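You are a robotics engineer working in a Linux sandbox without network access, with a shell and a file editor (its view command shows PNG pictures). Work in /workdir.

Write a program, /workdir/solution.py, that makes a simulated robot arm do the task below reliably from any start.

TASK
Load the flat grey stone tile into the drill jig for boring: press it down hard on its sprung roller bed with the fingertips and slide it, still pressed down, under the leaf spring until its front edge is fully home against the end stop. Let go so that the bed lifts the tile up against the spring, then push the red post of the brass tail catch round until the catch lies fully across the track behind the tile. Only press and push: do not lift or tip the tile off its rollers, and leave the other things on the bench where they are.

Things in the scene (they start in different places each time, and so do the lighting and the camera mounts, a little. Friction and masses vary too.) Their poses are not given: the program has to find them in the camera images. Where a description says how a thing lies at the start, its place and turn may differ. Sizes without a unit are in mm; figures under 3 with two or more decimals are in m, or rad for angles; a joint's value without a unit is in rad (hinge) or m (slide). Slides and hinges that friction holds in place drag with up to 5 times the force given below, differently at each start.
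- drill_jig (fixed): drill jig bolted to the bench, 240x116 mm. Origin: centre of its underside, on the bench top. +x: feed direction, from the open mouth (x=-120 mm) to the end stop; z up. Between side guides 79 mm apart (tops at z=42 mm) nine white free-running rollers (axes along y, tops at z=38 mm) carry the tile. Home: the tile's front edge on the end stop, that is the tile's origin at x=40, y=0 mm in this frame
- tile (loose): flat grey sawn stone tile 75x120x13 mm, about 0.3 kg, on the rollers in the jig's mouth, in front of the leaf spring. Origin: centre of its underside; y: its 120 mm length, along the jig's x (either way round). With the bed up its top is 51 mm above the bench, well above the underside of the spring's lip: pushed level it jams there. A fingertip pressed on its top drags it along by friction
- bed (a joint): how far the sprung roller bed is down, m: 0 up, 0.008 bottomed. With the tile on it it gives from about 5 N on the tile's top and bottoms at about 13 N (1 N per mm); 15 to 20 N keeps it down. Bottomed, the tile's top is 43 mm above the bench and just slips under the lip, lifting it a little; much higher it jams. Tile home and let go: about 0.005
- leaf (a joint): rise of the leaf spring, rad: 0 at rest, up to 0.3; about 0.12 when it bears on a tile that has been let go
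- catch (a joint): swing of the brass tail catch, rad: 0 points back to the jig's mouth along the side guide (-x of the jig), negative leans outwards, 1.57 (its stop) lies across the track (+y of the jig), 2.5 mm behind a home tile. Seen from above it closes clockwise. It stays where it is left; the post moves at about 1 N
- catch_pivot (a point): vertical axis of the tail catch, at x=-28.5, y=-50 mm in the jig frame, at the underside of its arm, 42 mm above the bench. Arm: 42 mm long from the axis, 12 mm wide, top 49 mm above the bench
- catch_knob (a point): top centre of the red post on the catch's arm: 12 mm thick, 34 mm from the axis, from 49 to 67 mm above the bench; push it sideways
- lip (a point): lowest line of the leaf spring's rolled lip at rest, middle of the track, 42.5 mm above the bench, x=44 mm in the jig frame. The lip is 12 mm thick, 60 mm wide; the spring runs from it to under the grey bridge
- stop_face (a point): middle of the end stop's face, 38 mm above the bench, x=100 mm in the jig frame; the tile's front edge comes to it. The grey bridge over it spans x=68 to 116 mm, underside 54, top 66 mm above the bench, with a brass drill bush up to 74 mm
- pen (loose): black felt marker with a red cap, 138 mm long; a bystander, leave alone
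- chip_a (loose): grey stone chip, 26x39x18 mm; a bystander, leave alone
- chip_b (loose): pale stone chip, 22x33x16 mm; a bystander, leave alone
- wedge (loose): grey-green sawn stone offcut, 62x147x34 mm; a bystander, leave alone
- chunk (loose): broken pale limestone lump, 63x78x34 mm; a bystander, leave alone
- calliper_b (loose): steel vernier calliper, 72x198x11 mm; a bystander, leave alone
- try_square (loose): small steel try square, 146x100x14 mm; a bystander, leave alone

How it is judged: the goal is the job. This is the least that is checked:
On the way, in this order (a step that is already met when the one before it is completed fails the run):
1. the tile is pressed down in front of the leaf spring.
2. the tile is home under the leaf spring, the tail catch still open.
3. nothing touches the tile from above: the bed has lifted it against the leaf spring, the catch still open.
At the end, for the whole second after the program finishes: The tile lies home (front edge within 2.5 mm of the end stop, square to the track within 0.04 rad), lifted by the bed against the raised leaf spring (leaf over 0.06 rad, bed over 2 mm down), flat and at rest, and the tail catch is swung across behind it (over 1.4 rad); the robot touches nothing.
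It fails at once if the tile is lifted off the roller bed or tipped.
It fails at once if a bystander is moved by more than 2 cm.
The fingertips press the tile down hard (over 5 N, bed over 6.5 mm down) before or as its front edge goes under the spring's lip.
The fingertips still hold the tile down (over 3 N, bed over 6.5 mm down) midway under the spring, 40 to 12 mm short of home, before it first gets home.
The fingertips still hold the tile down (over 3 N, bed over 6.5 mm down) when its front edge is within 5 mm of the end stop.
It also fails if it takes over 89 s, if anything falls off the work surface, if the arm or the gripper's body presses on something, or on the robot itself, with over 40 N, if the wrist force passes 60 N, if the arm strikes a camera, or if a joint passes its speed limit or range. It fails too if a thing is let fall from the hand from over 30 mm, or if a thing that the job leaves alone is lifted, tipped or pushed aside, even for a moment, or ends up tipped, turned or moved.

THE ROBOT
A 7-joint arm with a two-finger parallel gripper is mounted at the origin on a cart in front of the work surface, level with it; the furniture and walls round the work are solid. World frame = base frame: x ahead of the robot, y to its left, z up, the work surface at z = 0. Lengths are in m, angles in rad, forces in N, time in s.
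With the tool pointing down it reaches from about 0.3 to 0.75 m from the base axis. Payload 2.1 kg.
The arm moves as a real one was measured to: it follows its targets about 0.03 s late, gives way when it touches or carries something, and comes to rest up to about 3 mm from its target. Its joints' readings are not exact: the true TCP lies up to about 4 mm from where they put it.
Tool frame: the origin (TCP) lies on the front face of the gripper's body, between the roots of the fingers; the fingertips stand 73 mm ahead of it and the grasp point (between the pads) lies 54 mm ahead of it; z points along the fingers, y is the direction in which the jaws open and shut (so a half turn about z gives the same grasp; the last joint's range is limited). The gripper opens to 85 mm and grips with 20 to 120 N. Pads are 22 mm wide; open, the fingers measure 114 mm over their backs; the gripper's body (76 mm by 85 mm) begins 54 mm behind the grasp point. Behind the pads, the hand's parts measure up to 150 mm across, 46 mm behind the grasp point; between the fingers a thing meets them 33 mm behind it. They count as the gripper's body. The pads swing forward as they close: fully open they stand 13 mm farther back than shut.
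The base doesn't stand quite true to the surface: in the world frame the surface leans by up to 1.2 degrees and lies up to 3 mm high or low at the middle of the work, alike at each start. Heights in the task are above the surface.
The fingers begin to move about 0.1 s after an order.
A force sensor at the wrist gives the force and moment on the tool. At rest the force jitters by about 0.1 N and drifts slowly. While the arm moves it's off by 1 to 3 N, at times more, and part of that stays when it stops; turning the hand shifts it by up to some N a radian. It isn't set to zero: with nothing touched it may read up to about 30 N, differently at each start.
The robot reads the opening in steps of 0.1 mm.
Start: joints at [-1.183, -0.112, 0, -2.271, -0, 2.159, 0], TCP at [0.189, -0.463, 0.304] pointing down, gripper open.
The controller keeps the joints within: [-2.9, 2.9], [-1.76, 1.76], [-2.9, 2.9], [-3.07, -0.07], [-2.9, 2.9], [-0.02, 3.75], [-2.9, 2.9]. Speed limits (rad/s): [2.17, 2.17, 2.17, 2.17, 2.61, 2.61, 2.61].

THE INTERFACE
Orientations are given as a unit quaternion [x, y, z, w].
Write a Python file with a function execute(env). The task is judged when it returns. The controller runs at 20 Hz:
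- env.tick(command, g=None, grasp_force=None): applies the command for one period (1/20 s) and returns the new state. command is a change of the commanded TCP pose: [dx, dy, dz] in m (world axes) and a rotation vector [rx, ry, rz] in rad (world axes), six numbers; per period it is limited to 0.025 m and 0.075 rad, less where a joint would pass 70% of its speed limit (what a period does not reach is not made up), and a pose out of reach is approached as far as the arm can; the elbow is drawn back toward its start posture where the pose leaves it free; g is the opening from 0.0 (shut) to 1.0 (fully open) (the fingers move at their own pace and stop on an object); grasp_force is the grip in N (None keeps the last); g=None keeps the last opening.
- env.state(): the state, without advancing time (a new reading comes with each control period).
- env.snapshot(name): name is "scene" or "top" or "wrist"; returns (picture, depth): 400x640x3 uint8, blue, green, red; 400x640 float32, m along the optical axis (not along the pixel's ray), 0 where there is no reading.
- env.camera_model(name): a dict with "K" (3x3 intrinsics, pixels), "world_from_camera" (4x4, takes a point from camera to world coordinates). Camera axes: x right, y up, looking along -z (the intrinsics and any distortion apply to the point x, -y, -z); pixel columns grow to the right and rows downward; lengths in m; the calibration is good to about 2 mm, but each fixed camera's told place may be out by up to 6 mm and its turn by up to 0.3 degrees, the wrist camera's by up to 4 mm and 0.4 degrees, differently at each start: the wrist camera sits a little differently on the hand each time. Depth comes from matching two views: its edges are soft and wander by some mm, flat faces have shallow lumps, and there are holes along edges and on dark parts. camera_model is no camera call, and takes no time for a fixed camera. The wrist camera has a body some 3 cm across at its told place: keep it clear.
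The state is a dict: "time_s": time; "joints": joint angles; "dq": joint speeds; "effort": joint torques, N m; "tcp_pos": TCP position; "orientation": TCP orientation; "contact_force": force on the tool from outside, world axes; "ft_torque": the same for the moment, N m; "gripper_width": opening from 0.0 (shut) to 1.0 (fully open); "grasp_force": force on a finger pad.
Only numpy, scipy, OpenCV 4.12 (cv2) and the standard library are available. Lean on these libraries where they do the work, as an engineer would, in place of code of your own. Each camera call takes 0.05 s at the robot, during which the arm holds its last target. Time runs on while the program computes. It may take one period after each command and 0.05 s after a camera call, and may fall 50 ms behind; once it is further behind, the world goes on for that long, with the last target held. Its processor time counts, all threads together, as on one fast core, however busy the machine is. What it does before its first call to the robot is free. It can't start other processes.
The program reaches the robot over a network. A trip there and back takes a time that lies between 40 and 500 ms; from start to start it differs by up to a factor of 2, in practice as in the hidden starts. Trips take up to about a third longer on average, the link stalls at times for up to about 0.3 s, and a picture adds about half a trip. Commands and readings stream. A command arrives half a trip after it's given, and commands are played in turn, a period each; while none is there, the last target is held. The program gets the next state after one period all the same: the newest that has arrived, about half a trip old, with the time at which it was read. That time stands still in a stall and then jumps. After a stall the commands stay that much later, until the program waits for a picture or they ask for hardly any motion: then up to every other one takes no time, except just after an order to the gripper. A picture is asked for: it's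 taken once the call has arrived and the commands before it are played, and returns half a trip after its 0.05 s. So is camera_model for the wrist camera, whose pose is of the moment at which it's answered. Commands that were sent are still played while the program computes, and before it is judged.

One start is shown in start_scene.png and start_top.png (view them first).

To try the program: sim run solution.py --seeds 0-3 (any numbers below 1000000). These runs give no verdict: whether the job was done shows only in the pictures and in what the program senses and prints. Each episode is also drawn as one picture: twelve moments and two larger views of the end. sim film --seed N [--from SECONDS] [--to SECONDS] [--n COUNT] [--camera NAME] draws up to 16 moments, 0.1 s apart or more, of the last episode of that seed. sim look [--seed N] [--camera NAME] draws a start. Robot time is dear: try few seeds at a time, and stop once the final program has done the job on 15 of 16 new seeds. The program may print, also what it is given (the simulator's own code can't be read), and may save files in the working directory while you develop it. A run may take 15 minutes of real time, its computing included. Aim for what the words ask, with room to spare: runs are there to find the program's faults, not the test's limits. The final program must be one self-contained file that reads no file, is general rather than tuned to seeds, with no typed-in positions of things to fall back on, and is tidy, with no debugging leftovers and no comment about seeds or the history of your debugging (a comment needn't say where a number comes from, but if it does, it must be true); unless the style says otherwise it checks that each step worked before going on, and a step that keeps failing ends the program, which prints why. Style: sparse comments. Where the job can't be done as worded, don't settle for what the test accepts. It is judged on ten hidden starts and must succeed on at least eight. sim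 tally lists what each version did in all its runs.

View /workdir/start_scene.png

View /workdir/start_top.png

```bash
cd /workdir; ls -la; sim --help; sim run --help; sim look --help; sim film --help; nproc; python3 -c "import matplotlib; print(matplotlib.__version__)"
```

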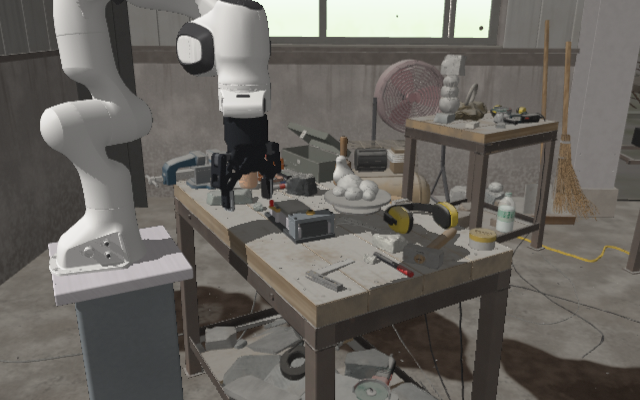

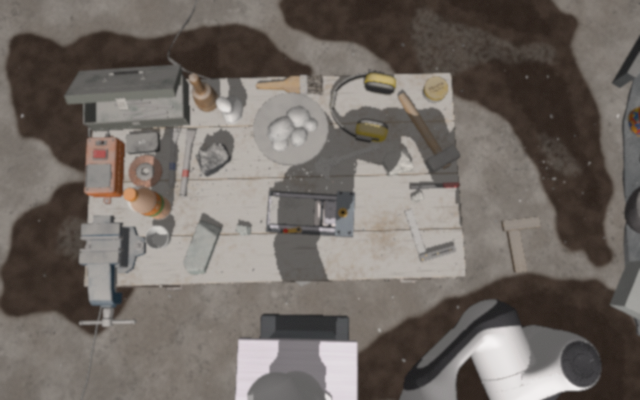

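```text
total 624
drwxr-xr-x  3 agent agent   4096 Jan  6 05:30 .
drwxr-xr-x 23 root  root    4096 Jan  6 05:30 ..
drwxr-xr-x  2 agent agent   4096 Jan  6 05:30 pics
-rw-r--r--  1 agent agent 322458 Jan  1  1970 start_scene.png
-rw-r--r--  1 agent agent 301739 Jan  1  1970 start_top.png
usage: sim [-h] {run,look,film,tally} ...

positional arguments:
  {run,look,film,tally}

options:
  -h, --help            show this help message and exit
usage: sim run [-h] [--seeds SEEDS] [--film] program

positional arguments:
  program

options:
  -h, --help     show this help message and exit
  --seeds SEEDS
  --film
usage: sim look [-h] [--seed SEED] [--camera CAMERA]

options:
  -h, --help       show this help message and exit
  --seed SEED
  --camera CAMERA
usage: sim film [-h] [--seed SEED] [--from START] [--to STOP] [--n N]
                [--camera CAMERA]

options:
  -h, --help       show this help message and exit
  --seed SEED
  --from START
  --to STOP
  --n N
  --camera CAMERA
4
Traceback (most recent call last):
  File "<string>", line 1, in <module>
    import matplotlib; print(matplotlib.__version__)
    ^^^^^^^^^^^^^^^^^
ModuleNotFoundError: No module named 'matplotlib'
```

```bash
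cd /workdir; for s in 1 2 3 4 5 6; do sim look --seed $s --camera top; done; sim look --seed 1 --camera wrist; ls pics
cat > probe.py <<'E'
import numpy as np, pickle, time
def execute(env):
    d={}
    s=env.state(); print(s)
    for n in ("top","scene","wrist"):
        d[n]=(env.snapshot(n),env.camera_model(n)); print(n,d[n][1]); print(env.state()['time_s'])
    d['s']=s
    pickle.dump(d,open('p_%d.pkl'%(time.time()*1000%1e8),'wb'))
E
sim run probe.py --seeds 0; ls . pics
```

```text
picture: /workdir/pics/look_1.png
picture: /workdir/pics/look_2.png
picture: /workdir/pics/look_3.png
picture: /workdir/pics/look_4.png
picture: /workdir/pics/look_5.png
picture: /workdir/pics/look_6.png
picture: /workdir/pics/look_7.png
look_1.png
look_2.png
look_3.png
look_4.png
look_5.png
look_6.png
look_7.png
seed 0: ran (2.96 s)
  peaks (forces smoothed over 0.04 s; joint_speed as a share of its limit): {'wrist_N': 0.04, 'joint_speed': 0.0}
  printed:
    {'time_s': 0.0, 'joints': array([-1.18300207e+00, -1.12246612e-01,  5.59527700e-05, -2.27270287e+00,
           -4.32897441e-05,  2.15868559e+00,  4.26560446e-06]), 'dq': array([-8.84594088e-04, -5.38224114e-04, -6.91443282e-04, -3.60817279e-04,
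            4.85827037e-04,  1.22017195e-03,  4.76266761e-05]), 'effort': array([ -0.46596366, -26.19533485,  -0.61844303,  23.31313512,
             0.58208758,   2.76852832,  -0.06517661]), 'tcp_pos': array([ 0.18880971, -0.46216775,  0.30333092]), 'orientation': array([ 8.30125312e-01, -5.57576166e-01, -7.46717103e-04, -4.76102239e-04]), 'contact_force': array([  4.55250105,   8.77024151, -14.69145119]), 'ft_torque': array([ 0.27953427, -0.02058725,  0.07249308]), 'grasp_force': 0.0, 'gripper_width': 0.9998477751756438}
    top {'K': array([[504.31169415,   0.        , 318.81580449],
           [  0.        , 504.31169415, 192.88435399],
           [  0.        ,   0.        ,   1.        ]]), 'world_from_camera': array([[ 2.66527131e-03,  9.83826233e-01, -1.79105664e-01,
             2.97610061e-01],
           [-9.99920146e-01,  4.09455937e-04, -1.26306725e-02,
            -6.27188862e-02],
           [-1.23530511e-02,  1.79125026e-01,  9.83748762e-01,
             1.36492989e+00],
           [ 0.00000000e+00,  0.00000000e+00,  0.00000000e+00,
             1.00000000e+00]])}
    0.2667
    scene {'K': array([[545.27698896,   0.        , 318.68748257],
           [  0.        , 545.27698896, 203.18711032],
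           [  0.        ,   0.        ,   1.        ]]), 'world_from_camera': array([[ 0.89354681,  0.15381303, -0.42180048, -0.12017572],
           [-0.44818686,  0.25012005, -0.85823569, -1.35632086],
           [-0.02650708,  0.9559192 ,  0.29243095,  0.51006964],
           [ 0.        ,  0.        ,  0.        ,  1.        ]])}
    0.7583
    wrist {'K': array([[356.53544457,   0.        , 318.59447487],
           [  0.        , 356.53544457, 200.64132056],
           [  0.        ,   0.        ,   1.        ]]), 'world_from_camera': array([[ 9.25541358e-01, -3.62658920e-01, -1.08865526e-01,
             1.73309250e-01],
           [ 3.78646501e-01,  8.86577300e-01,  2.65720755e-01,
            -3.90745994e-01],
           [ 1.51702391e-04, -2.87157098e-01,  9.57883489e-01,
             3.73277181e-01],
           [ 0.00000000e+00,  0.00000000e+00,  0.00000000e+00,
             1.00000000e+00]])}
    1.5083
1 run
.:
p_13467713.pkl
pics
probe.py
start_scene.png
start_top.png

pics:
look_1.png
look_2.png
look_3.png
look_4.png
look_5.png
look_6.png
look_7.png
```

```bash
cd /workdir; python3 -c "
import cv2,numpy as np
im=[cv2.imread(f'pics/look_{i}.png') for i in range(1,7)]
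print(im[0].shape)
cv2.imwrite('m.png',np.vstack([np.hstack(im[i:i+2]) for i in (0,2,4)]))
import pickle,glob
d=pickle.load(open(glob.glob('p_*.pkl')[0],'rb'))
(p,z),c=d['top']
a=cv2.resize(p[150:270,230:400],None,fx=6,fy=6,interpolation=cv2.INTER_CUBIC)
K=c['K'];T=c['world_from_camera']
v,u=np.mgrid[:400,:640]
P=np.stack([(u-K[0,2])/K[0,0]*z,-(v-K[1,2])/K[1,1]*z,-z],-1)@T[:3,:3].T+T[:3,3]
h=cv2.applyColorMap(np.clip((P[...,2]+.01)/.09*255,0,255).astype('u1'),cv2.COLORMAP_TURBO);h[z==0]=0
cv2.imwrite('t.png',np.vstack([a,cv2.resize(h[150:270,230:400],None,fx=6,fy=6,interpolation=0)]))
cv2.imwrite('h.png',h)
"
```

View /workdir/m.png

View /workdir/t.png

View /workdir/pics/look_7.png

```text
(400, 640, 3)
```

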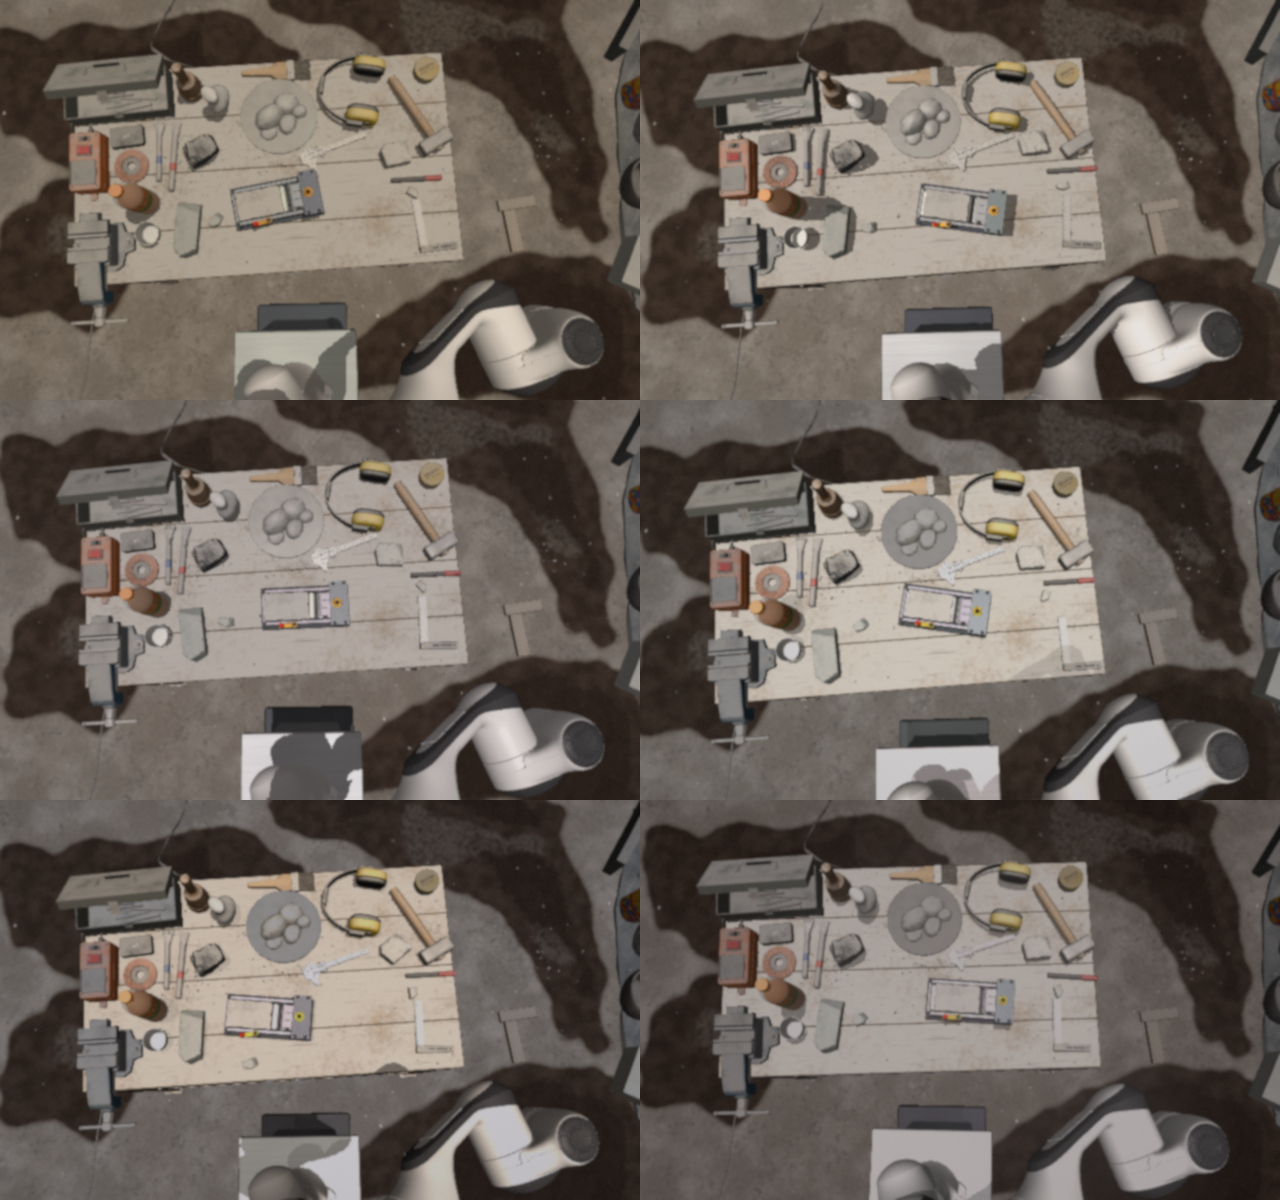

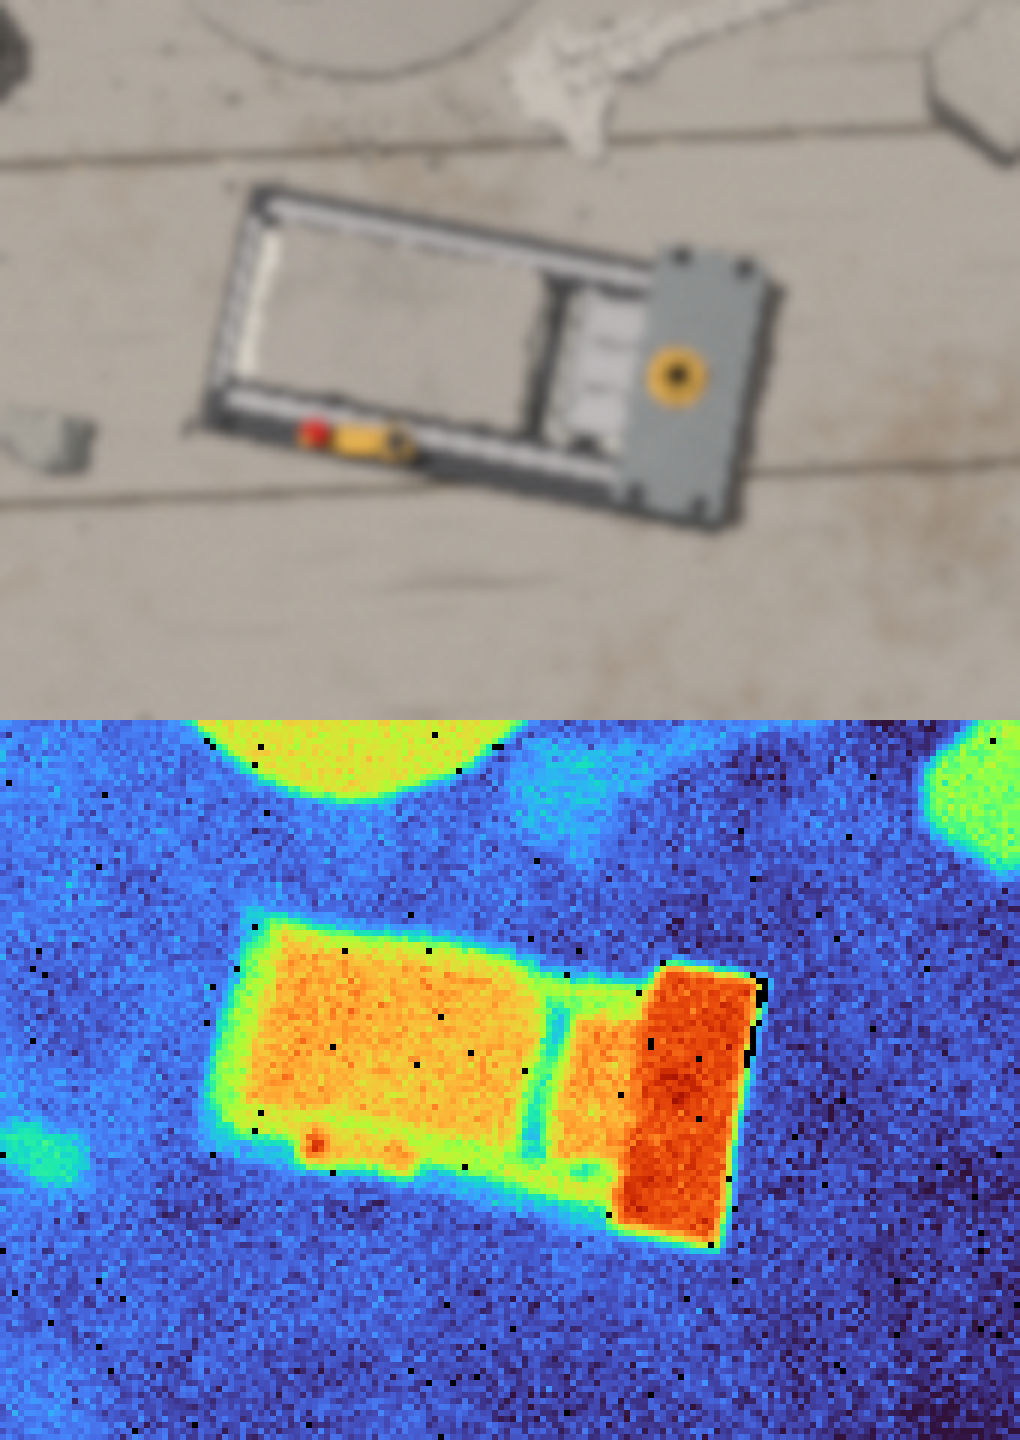

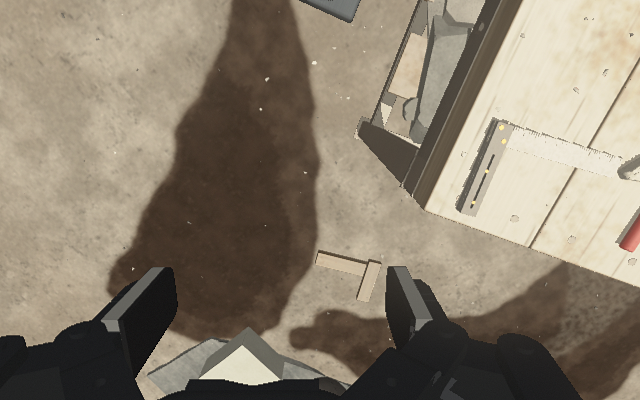

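```bash
cd /workdir; rm p_*.pkl; cat > base.py <<'E'
import cv2
import numpy as np
from scipy.spatial.transform import Rotation as Rot

DT = 0.05
MM = 1e-3
TIP = 73 * MM

def cloud(depth, cam):
    K, T = cam["K"], cam["world_from_camera"]
    v, u = np.indices(depth.shape)
    p = np.stack([(u - K[0, 2]) / K[0, 0], (K[1, 2] - v) / K[1, 1], -np.ones(depth.shape)], -1)
    return (p * depth[..., None]) @ T[:3, :3].T + T[:3, 3]

def fit_plane(p, bands):
    A = np.c_[p[:, :2], np.ones(len(p))]
    c = np.array([0, 0, np.median(p[:, 2])])
    for band in bands:
        keep = np.abs(A @ c - p[:, 2]) < band
        c = np.linalg.lstsq(A[keep], p[keep, 2], rcond=None)[0]
    return c

def jig_height(x, y):
    h = np.zeros_like(x)
    h[(abs(x) < 120) & (abs(y) < 52)] = 38
    h[(x > -100) & (x < 68) & (abs(y) < 38)] = 50
    h[(x > 68) & (x < 116) & (abs(y) < 58)] = 66
    return h

def find_jig(depth, cam):
    p = cloud(depth, cam)[depth > 0]
    p = p[(p[:, 0] > 0.2) & (p[:, 0] < 0.9) & (abs(p[:, 1]) < 0.6) & (p[:, 2] > -0.03)]
    plane = fit_plane(p[p[:, 2] < 0.02], (0.015, 0.008, 0.005))
    h = (p[:, 2] - p[:, :2] @ plane[:2] - plane[2]) / MM
    cell, corner, shape = 5, np.array([0.2, -0.6]), (140, 240)
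    i = np.ravel_multi_index(((p[:, :2] - corner) / (cell * MM)).astype(int).T, shape)
    n = np.bincount(i, minlength=np.prod(shape))
    grid = (np.bincount(i, h, len(n)) / np.maximum(n, 1)).reshape(shape).astype(np.float32)
    gx, gy = np.mgrid[-31:32, -31:32] * float(cell)
    best = (np.inf,)
    for yaw in np.radians(np.arange(0, 360, 4)):
        x, y = gx * np.cos(yaw) + gy * np.sin(yaw), gy * np.cos(yaw) - gx * np.sin(yaw)
        mask = ((abs(x) < 135) & (abs(y) < 73)).astype(np.float32)
        cost = cv2.matchTemplate(grid, jig_height(x, y).astype(np.float32), cv2.TM_SQDIFF, mask=mask)
        low, _, at, _ = cv2.minMaxLoc(cost)
        best = min(best, (np.sqrt(low / mask.sum()), yaw, at))
    rms, yaw, at = best
    xy = corner + (np.array(at[::-1]) + 31.5) * cell * MM
    return rms, xy, yaw, plane

class Arm:
    def __init__(self, env):
        self.env = env
        self.s = env.state()
        self.pos = np.array(self.s["tcp_pos"])
        self.rot = Rot.from_quat(self.s["orientation"])
        self.log=[]
    def step(self, pos, rot, g=None):
        self.s = self.env.tick(np.r_[pos - self.pos, (rot * self.rot.inv()).as_rotvec()], g)
        self.pos, self.rot = np.array(pos), rot
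        self.log.append(np.r_[self.s['time_s'],self.pos,self.s['tcp_pos'],self.s['contact_force'],self.s['ft_torque'],self.s['gripper_width']])
    def move(self, pos, rot=None, speed=0.15, g=None):
        p0, r0 = self.pos, self.rot
        turn = np.zeros(3) if rot is None else (rot * r0.inv()).as_rotvec()
        n = int(max(np.linalg.norm(pos - p0) / speed, np.linalg.norm(turn) / 0.6, 0.2) / DT) + 1
        for k in range(1, n + 1):
            u = (1 - np.cos(np.pi * k / n)) / 2
            self.step(p0 + u * (pos - p0), Rot.from_rotvec(u * turn) * r0, g)
    def hold(self, t, g=None):
        for _ in range(round(t / DT)):
            self.step(self.pos, self.rot, g)
def down(yaw): return Rot.from_euler('z',yaw)*Rot.from_euler('x',np.pi)
E
cat base.py > probe.py; cat >> probe.py <<'E'
import pickle,time
def execute(env):
    a=Arm(env); d={}
    p,z=env.snapshot('top'); c=env.camera_model('top'); d['top']=(p,z,c,a.s)
    t=time.process_time()
    rms,xy,yaw,plane=find_jig(z,c); print(rms,xy,yaw,plane,time.process_time()-t)
    d['jig']=(xy,yaw,plane)
    ex=np.array([np.cos(yaw),np.sin(yaw),0]); o=np.r_[xy,xy@plane[:2]+plane[2]]
    def shot(n):
        a.hold(.8); p,z=env.snapshot('wrist'); c=env.camera_model('wrist'); a.hold(.1); d[n]=(p,z,c,a.s)
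        print(n,a.s['time_s'],a.s['tcp_pos']-a.pos,(Rot.from_quat(a.s['orientation'])*a.rot.inv()).as_rotvec(),a.s['contact_force'],a.s['joints'].round(2))
    a.move(o+[0,0,.25]+ex*-.01,down(yaw),g=1); shot('a')
    a.move(o+[0,0,.19]+ex*.0,down(yaw),g=1); shot('b')
    a.move(o+[0,0,.19]+ex*.0,down(yaw),g=0); a.hold(1);shot('c')
    a.move(o+[0,0,.21]+ex*.06,down(yaw)); shot('d')
    a.move(o+[0,0,.145]+ex*-.07,down(yaw)); shot('e')
    d['log']=np.array(a.log)
    pickle.dump(d,open('p_%d.pkl'%(xy[0]*1e3+1000*round(np.degrees(yaw))),'wb'))
E
sim run probe.py --seeds 0-1; ls
```

```text
seed 0: ran (17.19 s, 0.23 s of it while the program computed)
  peaks (forces smoothed over 0.04 s; joint_speed as a share of its limit): {'wrist_N': 3.02, 'joint_speed': 0.28}
  printed:
    10.260547 [ 0.5025 -0.0225] 4.537856055185257 [ 0.01404223  0.01600926 -0.00668738] 0.19599552500000003
    a 5.8917 [-0.00043672 -0.00060303  0.00059125] [ 0.00053177 -0.00166394  0.00183701] [  6.83998181   7.39589222 -14.73253282] [-0.34 -0.03  0.31 -2.32  0.01  2.3   1.71]
    b 7.9833 [-4.11150382e-05 -1.01095487e-03  2.90124208e-04] [-4.23074589e-03 -1.49280422e-05  6.75508409e-04] [  7.29867634   7.60281123 -14.96652644] [-0.23  0.08  0.18 -2.37 -0.03  2.45  1.72]
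    c 10.8667 [-0.00011888 -0.00098611 -0.00016579] [-0.00444676  0.00090932 -0.00021907] [  7.14982423   7.48052337 -14.68866596] [-0.13  0.08  0.08 -2.37 -0.02  2.45  1.71]
    d 12.9667 [ 2.74144530e-05 -6.91996507e-04  5.22361774e-04] [-3.57334082e-03 -3.01909086e-05  1.35447240e-03] [  7.25016934   7.51646161 -14.72768436] [-0.18  0.03  0.01 -2.38 -0.01  2.4   1.58]
    e 15.6083 [-3.45944864e-05 -1.01343453e-03 -6.46711664e-05] [-0.0034196  -0.00019     0.00036185] [  6.89624865   7.39966079 -14.84845532] [ 0.01  0.21  0.07 -2.34 -0.03  2.55  1.86]
seed 1: ran (16.07 s, 0.24 s of it while the program computed)
  peaks (forces smoothed over 0.04 s; joint_speed as a share of its limit): {'wrist_N': 3.03, 'joint_speed': 0.26}
  printed:
    11.018265 [0.4925 0.0525] 4.886921905584122 [ 0.01173194  0.01905531 -0.00320003] 0.19914264699999998
    a 5.9167 [-0.00052875 -0.00074305  0.00060002] [ 0.000716   -0.0013545   0.00176855] [ 0.56635693 -8.7909034  -3.55200852] [-0.2  -0.06  0.32 -2.35  0.03  2.29  1.5 ]
    b 7.75 [-4.84223839e-05 -1.12978343e-03  3.52251652e-04] [-0.00390899 -0.00070987  0.00153305] [ 0.62849506 -8.77852404 -3.59621084] [-0.09  0.05  0.19 -2.4  -0.02  2.45  1.52]
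    c 10.4 [-1.63833640e-04 -1.07420186e-03 -1.63553312e-05] [-4.55176496e-03  2.56708856e-05 -2.67213021e-04] [ 0.70959289 -8.48127394 -3.52514115] [ 0.01  0.05  0.09 -2.4  -0.01  2.45  1.51]
    d 12.225 [ 5.32098156e-05 -7.84084838e-04  5.85289219e-04] [-0.00344247 -0.00150362  0.00126756] [ 0.88510284 -8.83216023 -3.6504706 ] [-0.03  0.03  0.02 -2.36 -0.01  2.39  1.39]
    e 14.6 [-1.37462739e-04 -1.03669971e-03 -8.41222617e-06] [-0.00275439 -0.00019454  0.00028059] [ 0.73441256 -8.42680713 -3.89103838] [ 0.16  0.15  0.08 -2.42 -0.03  2.56  1.66]
seed 0 drawn, picture: /workdir/pics/film_3_0.png
seed 1 drawn, picture: /workdir/pics/film_3_1.png
2 run
base.py
h.png
m.png
p_260502.pkl
p_280492.pkl
pics
probe.py
start_scene.png
start_top.png
t.png
```

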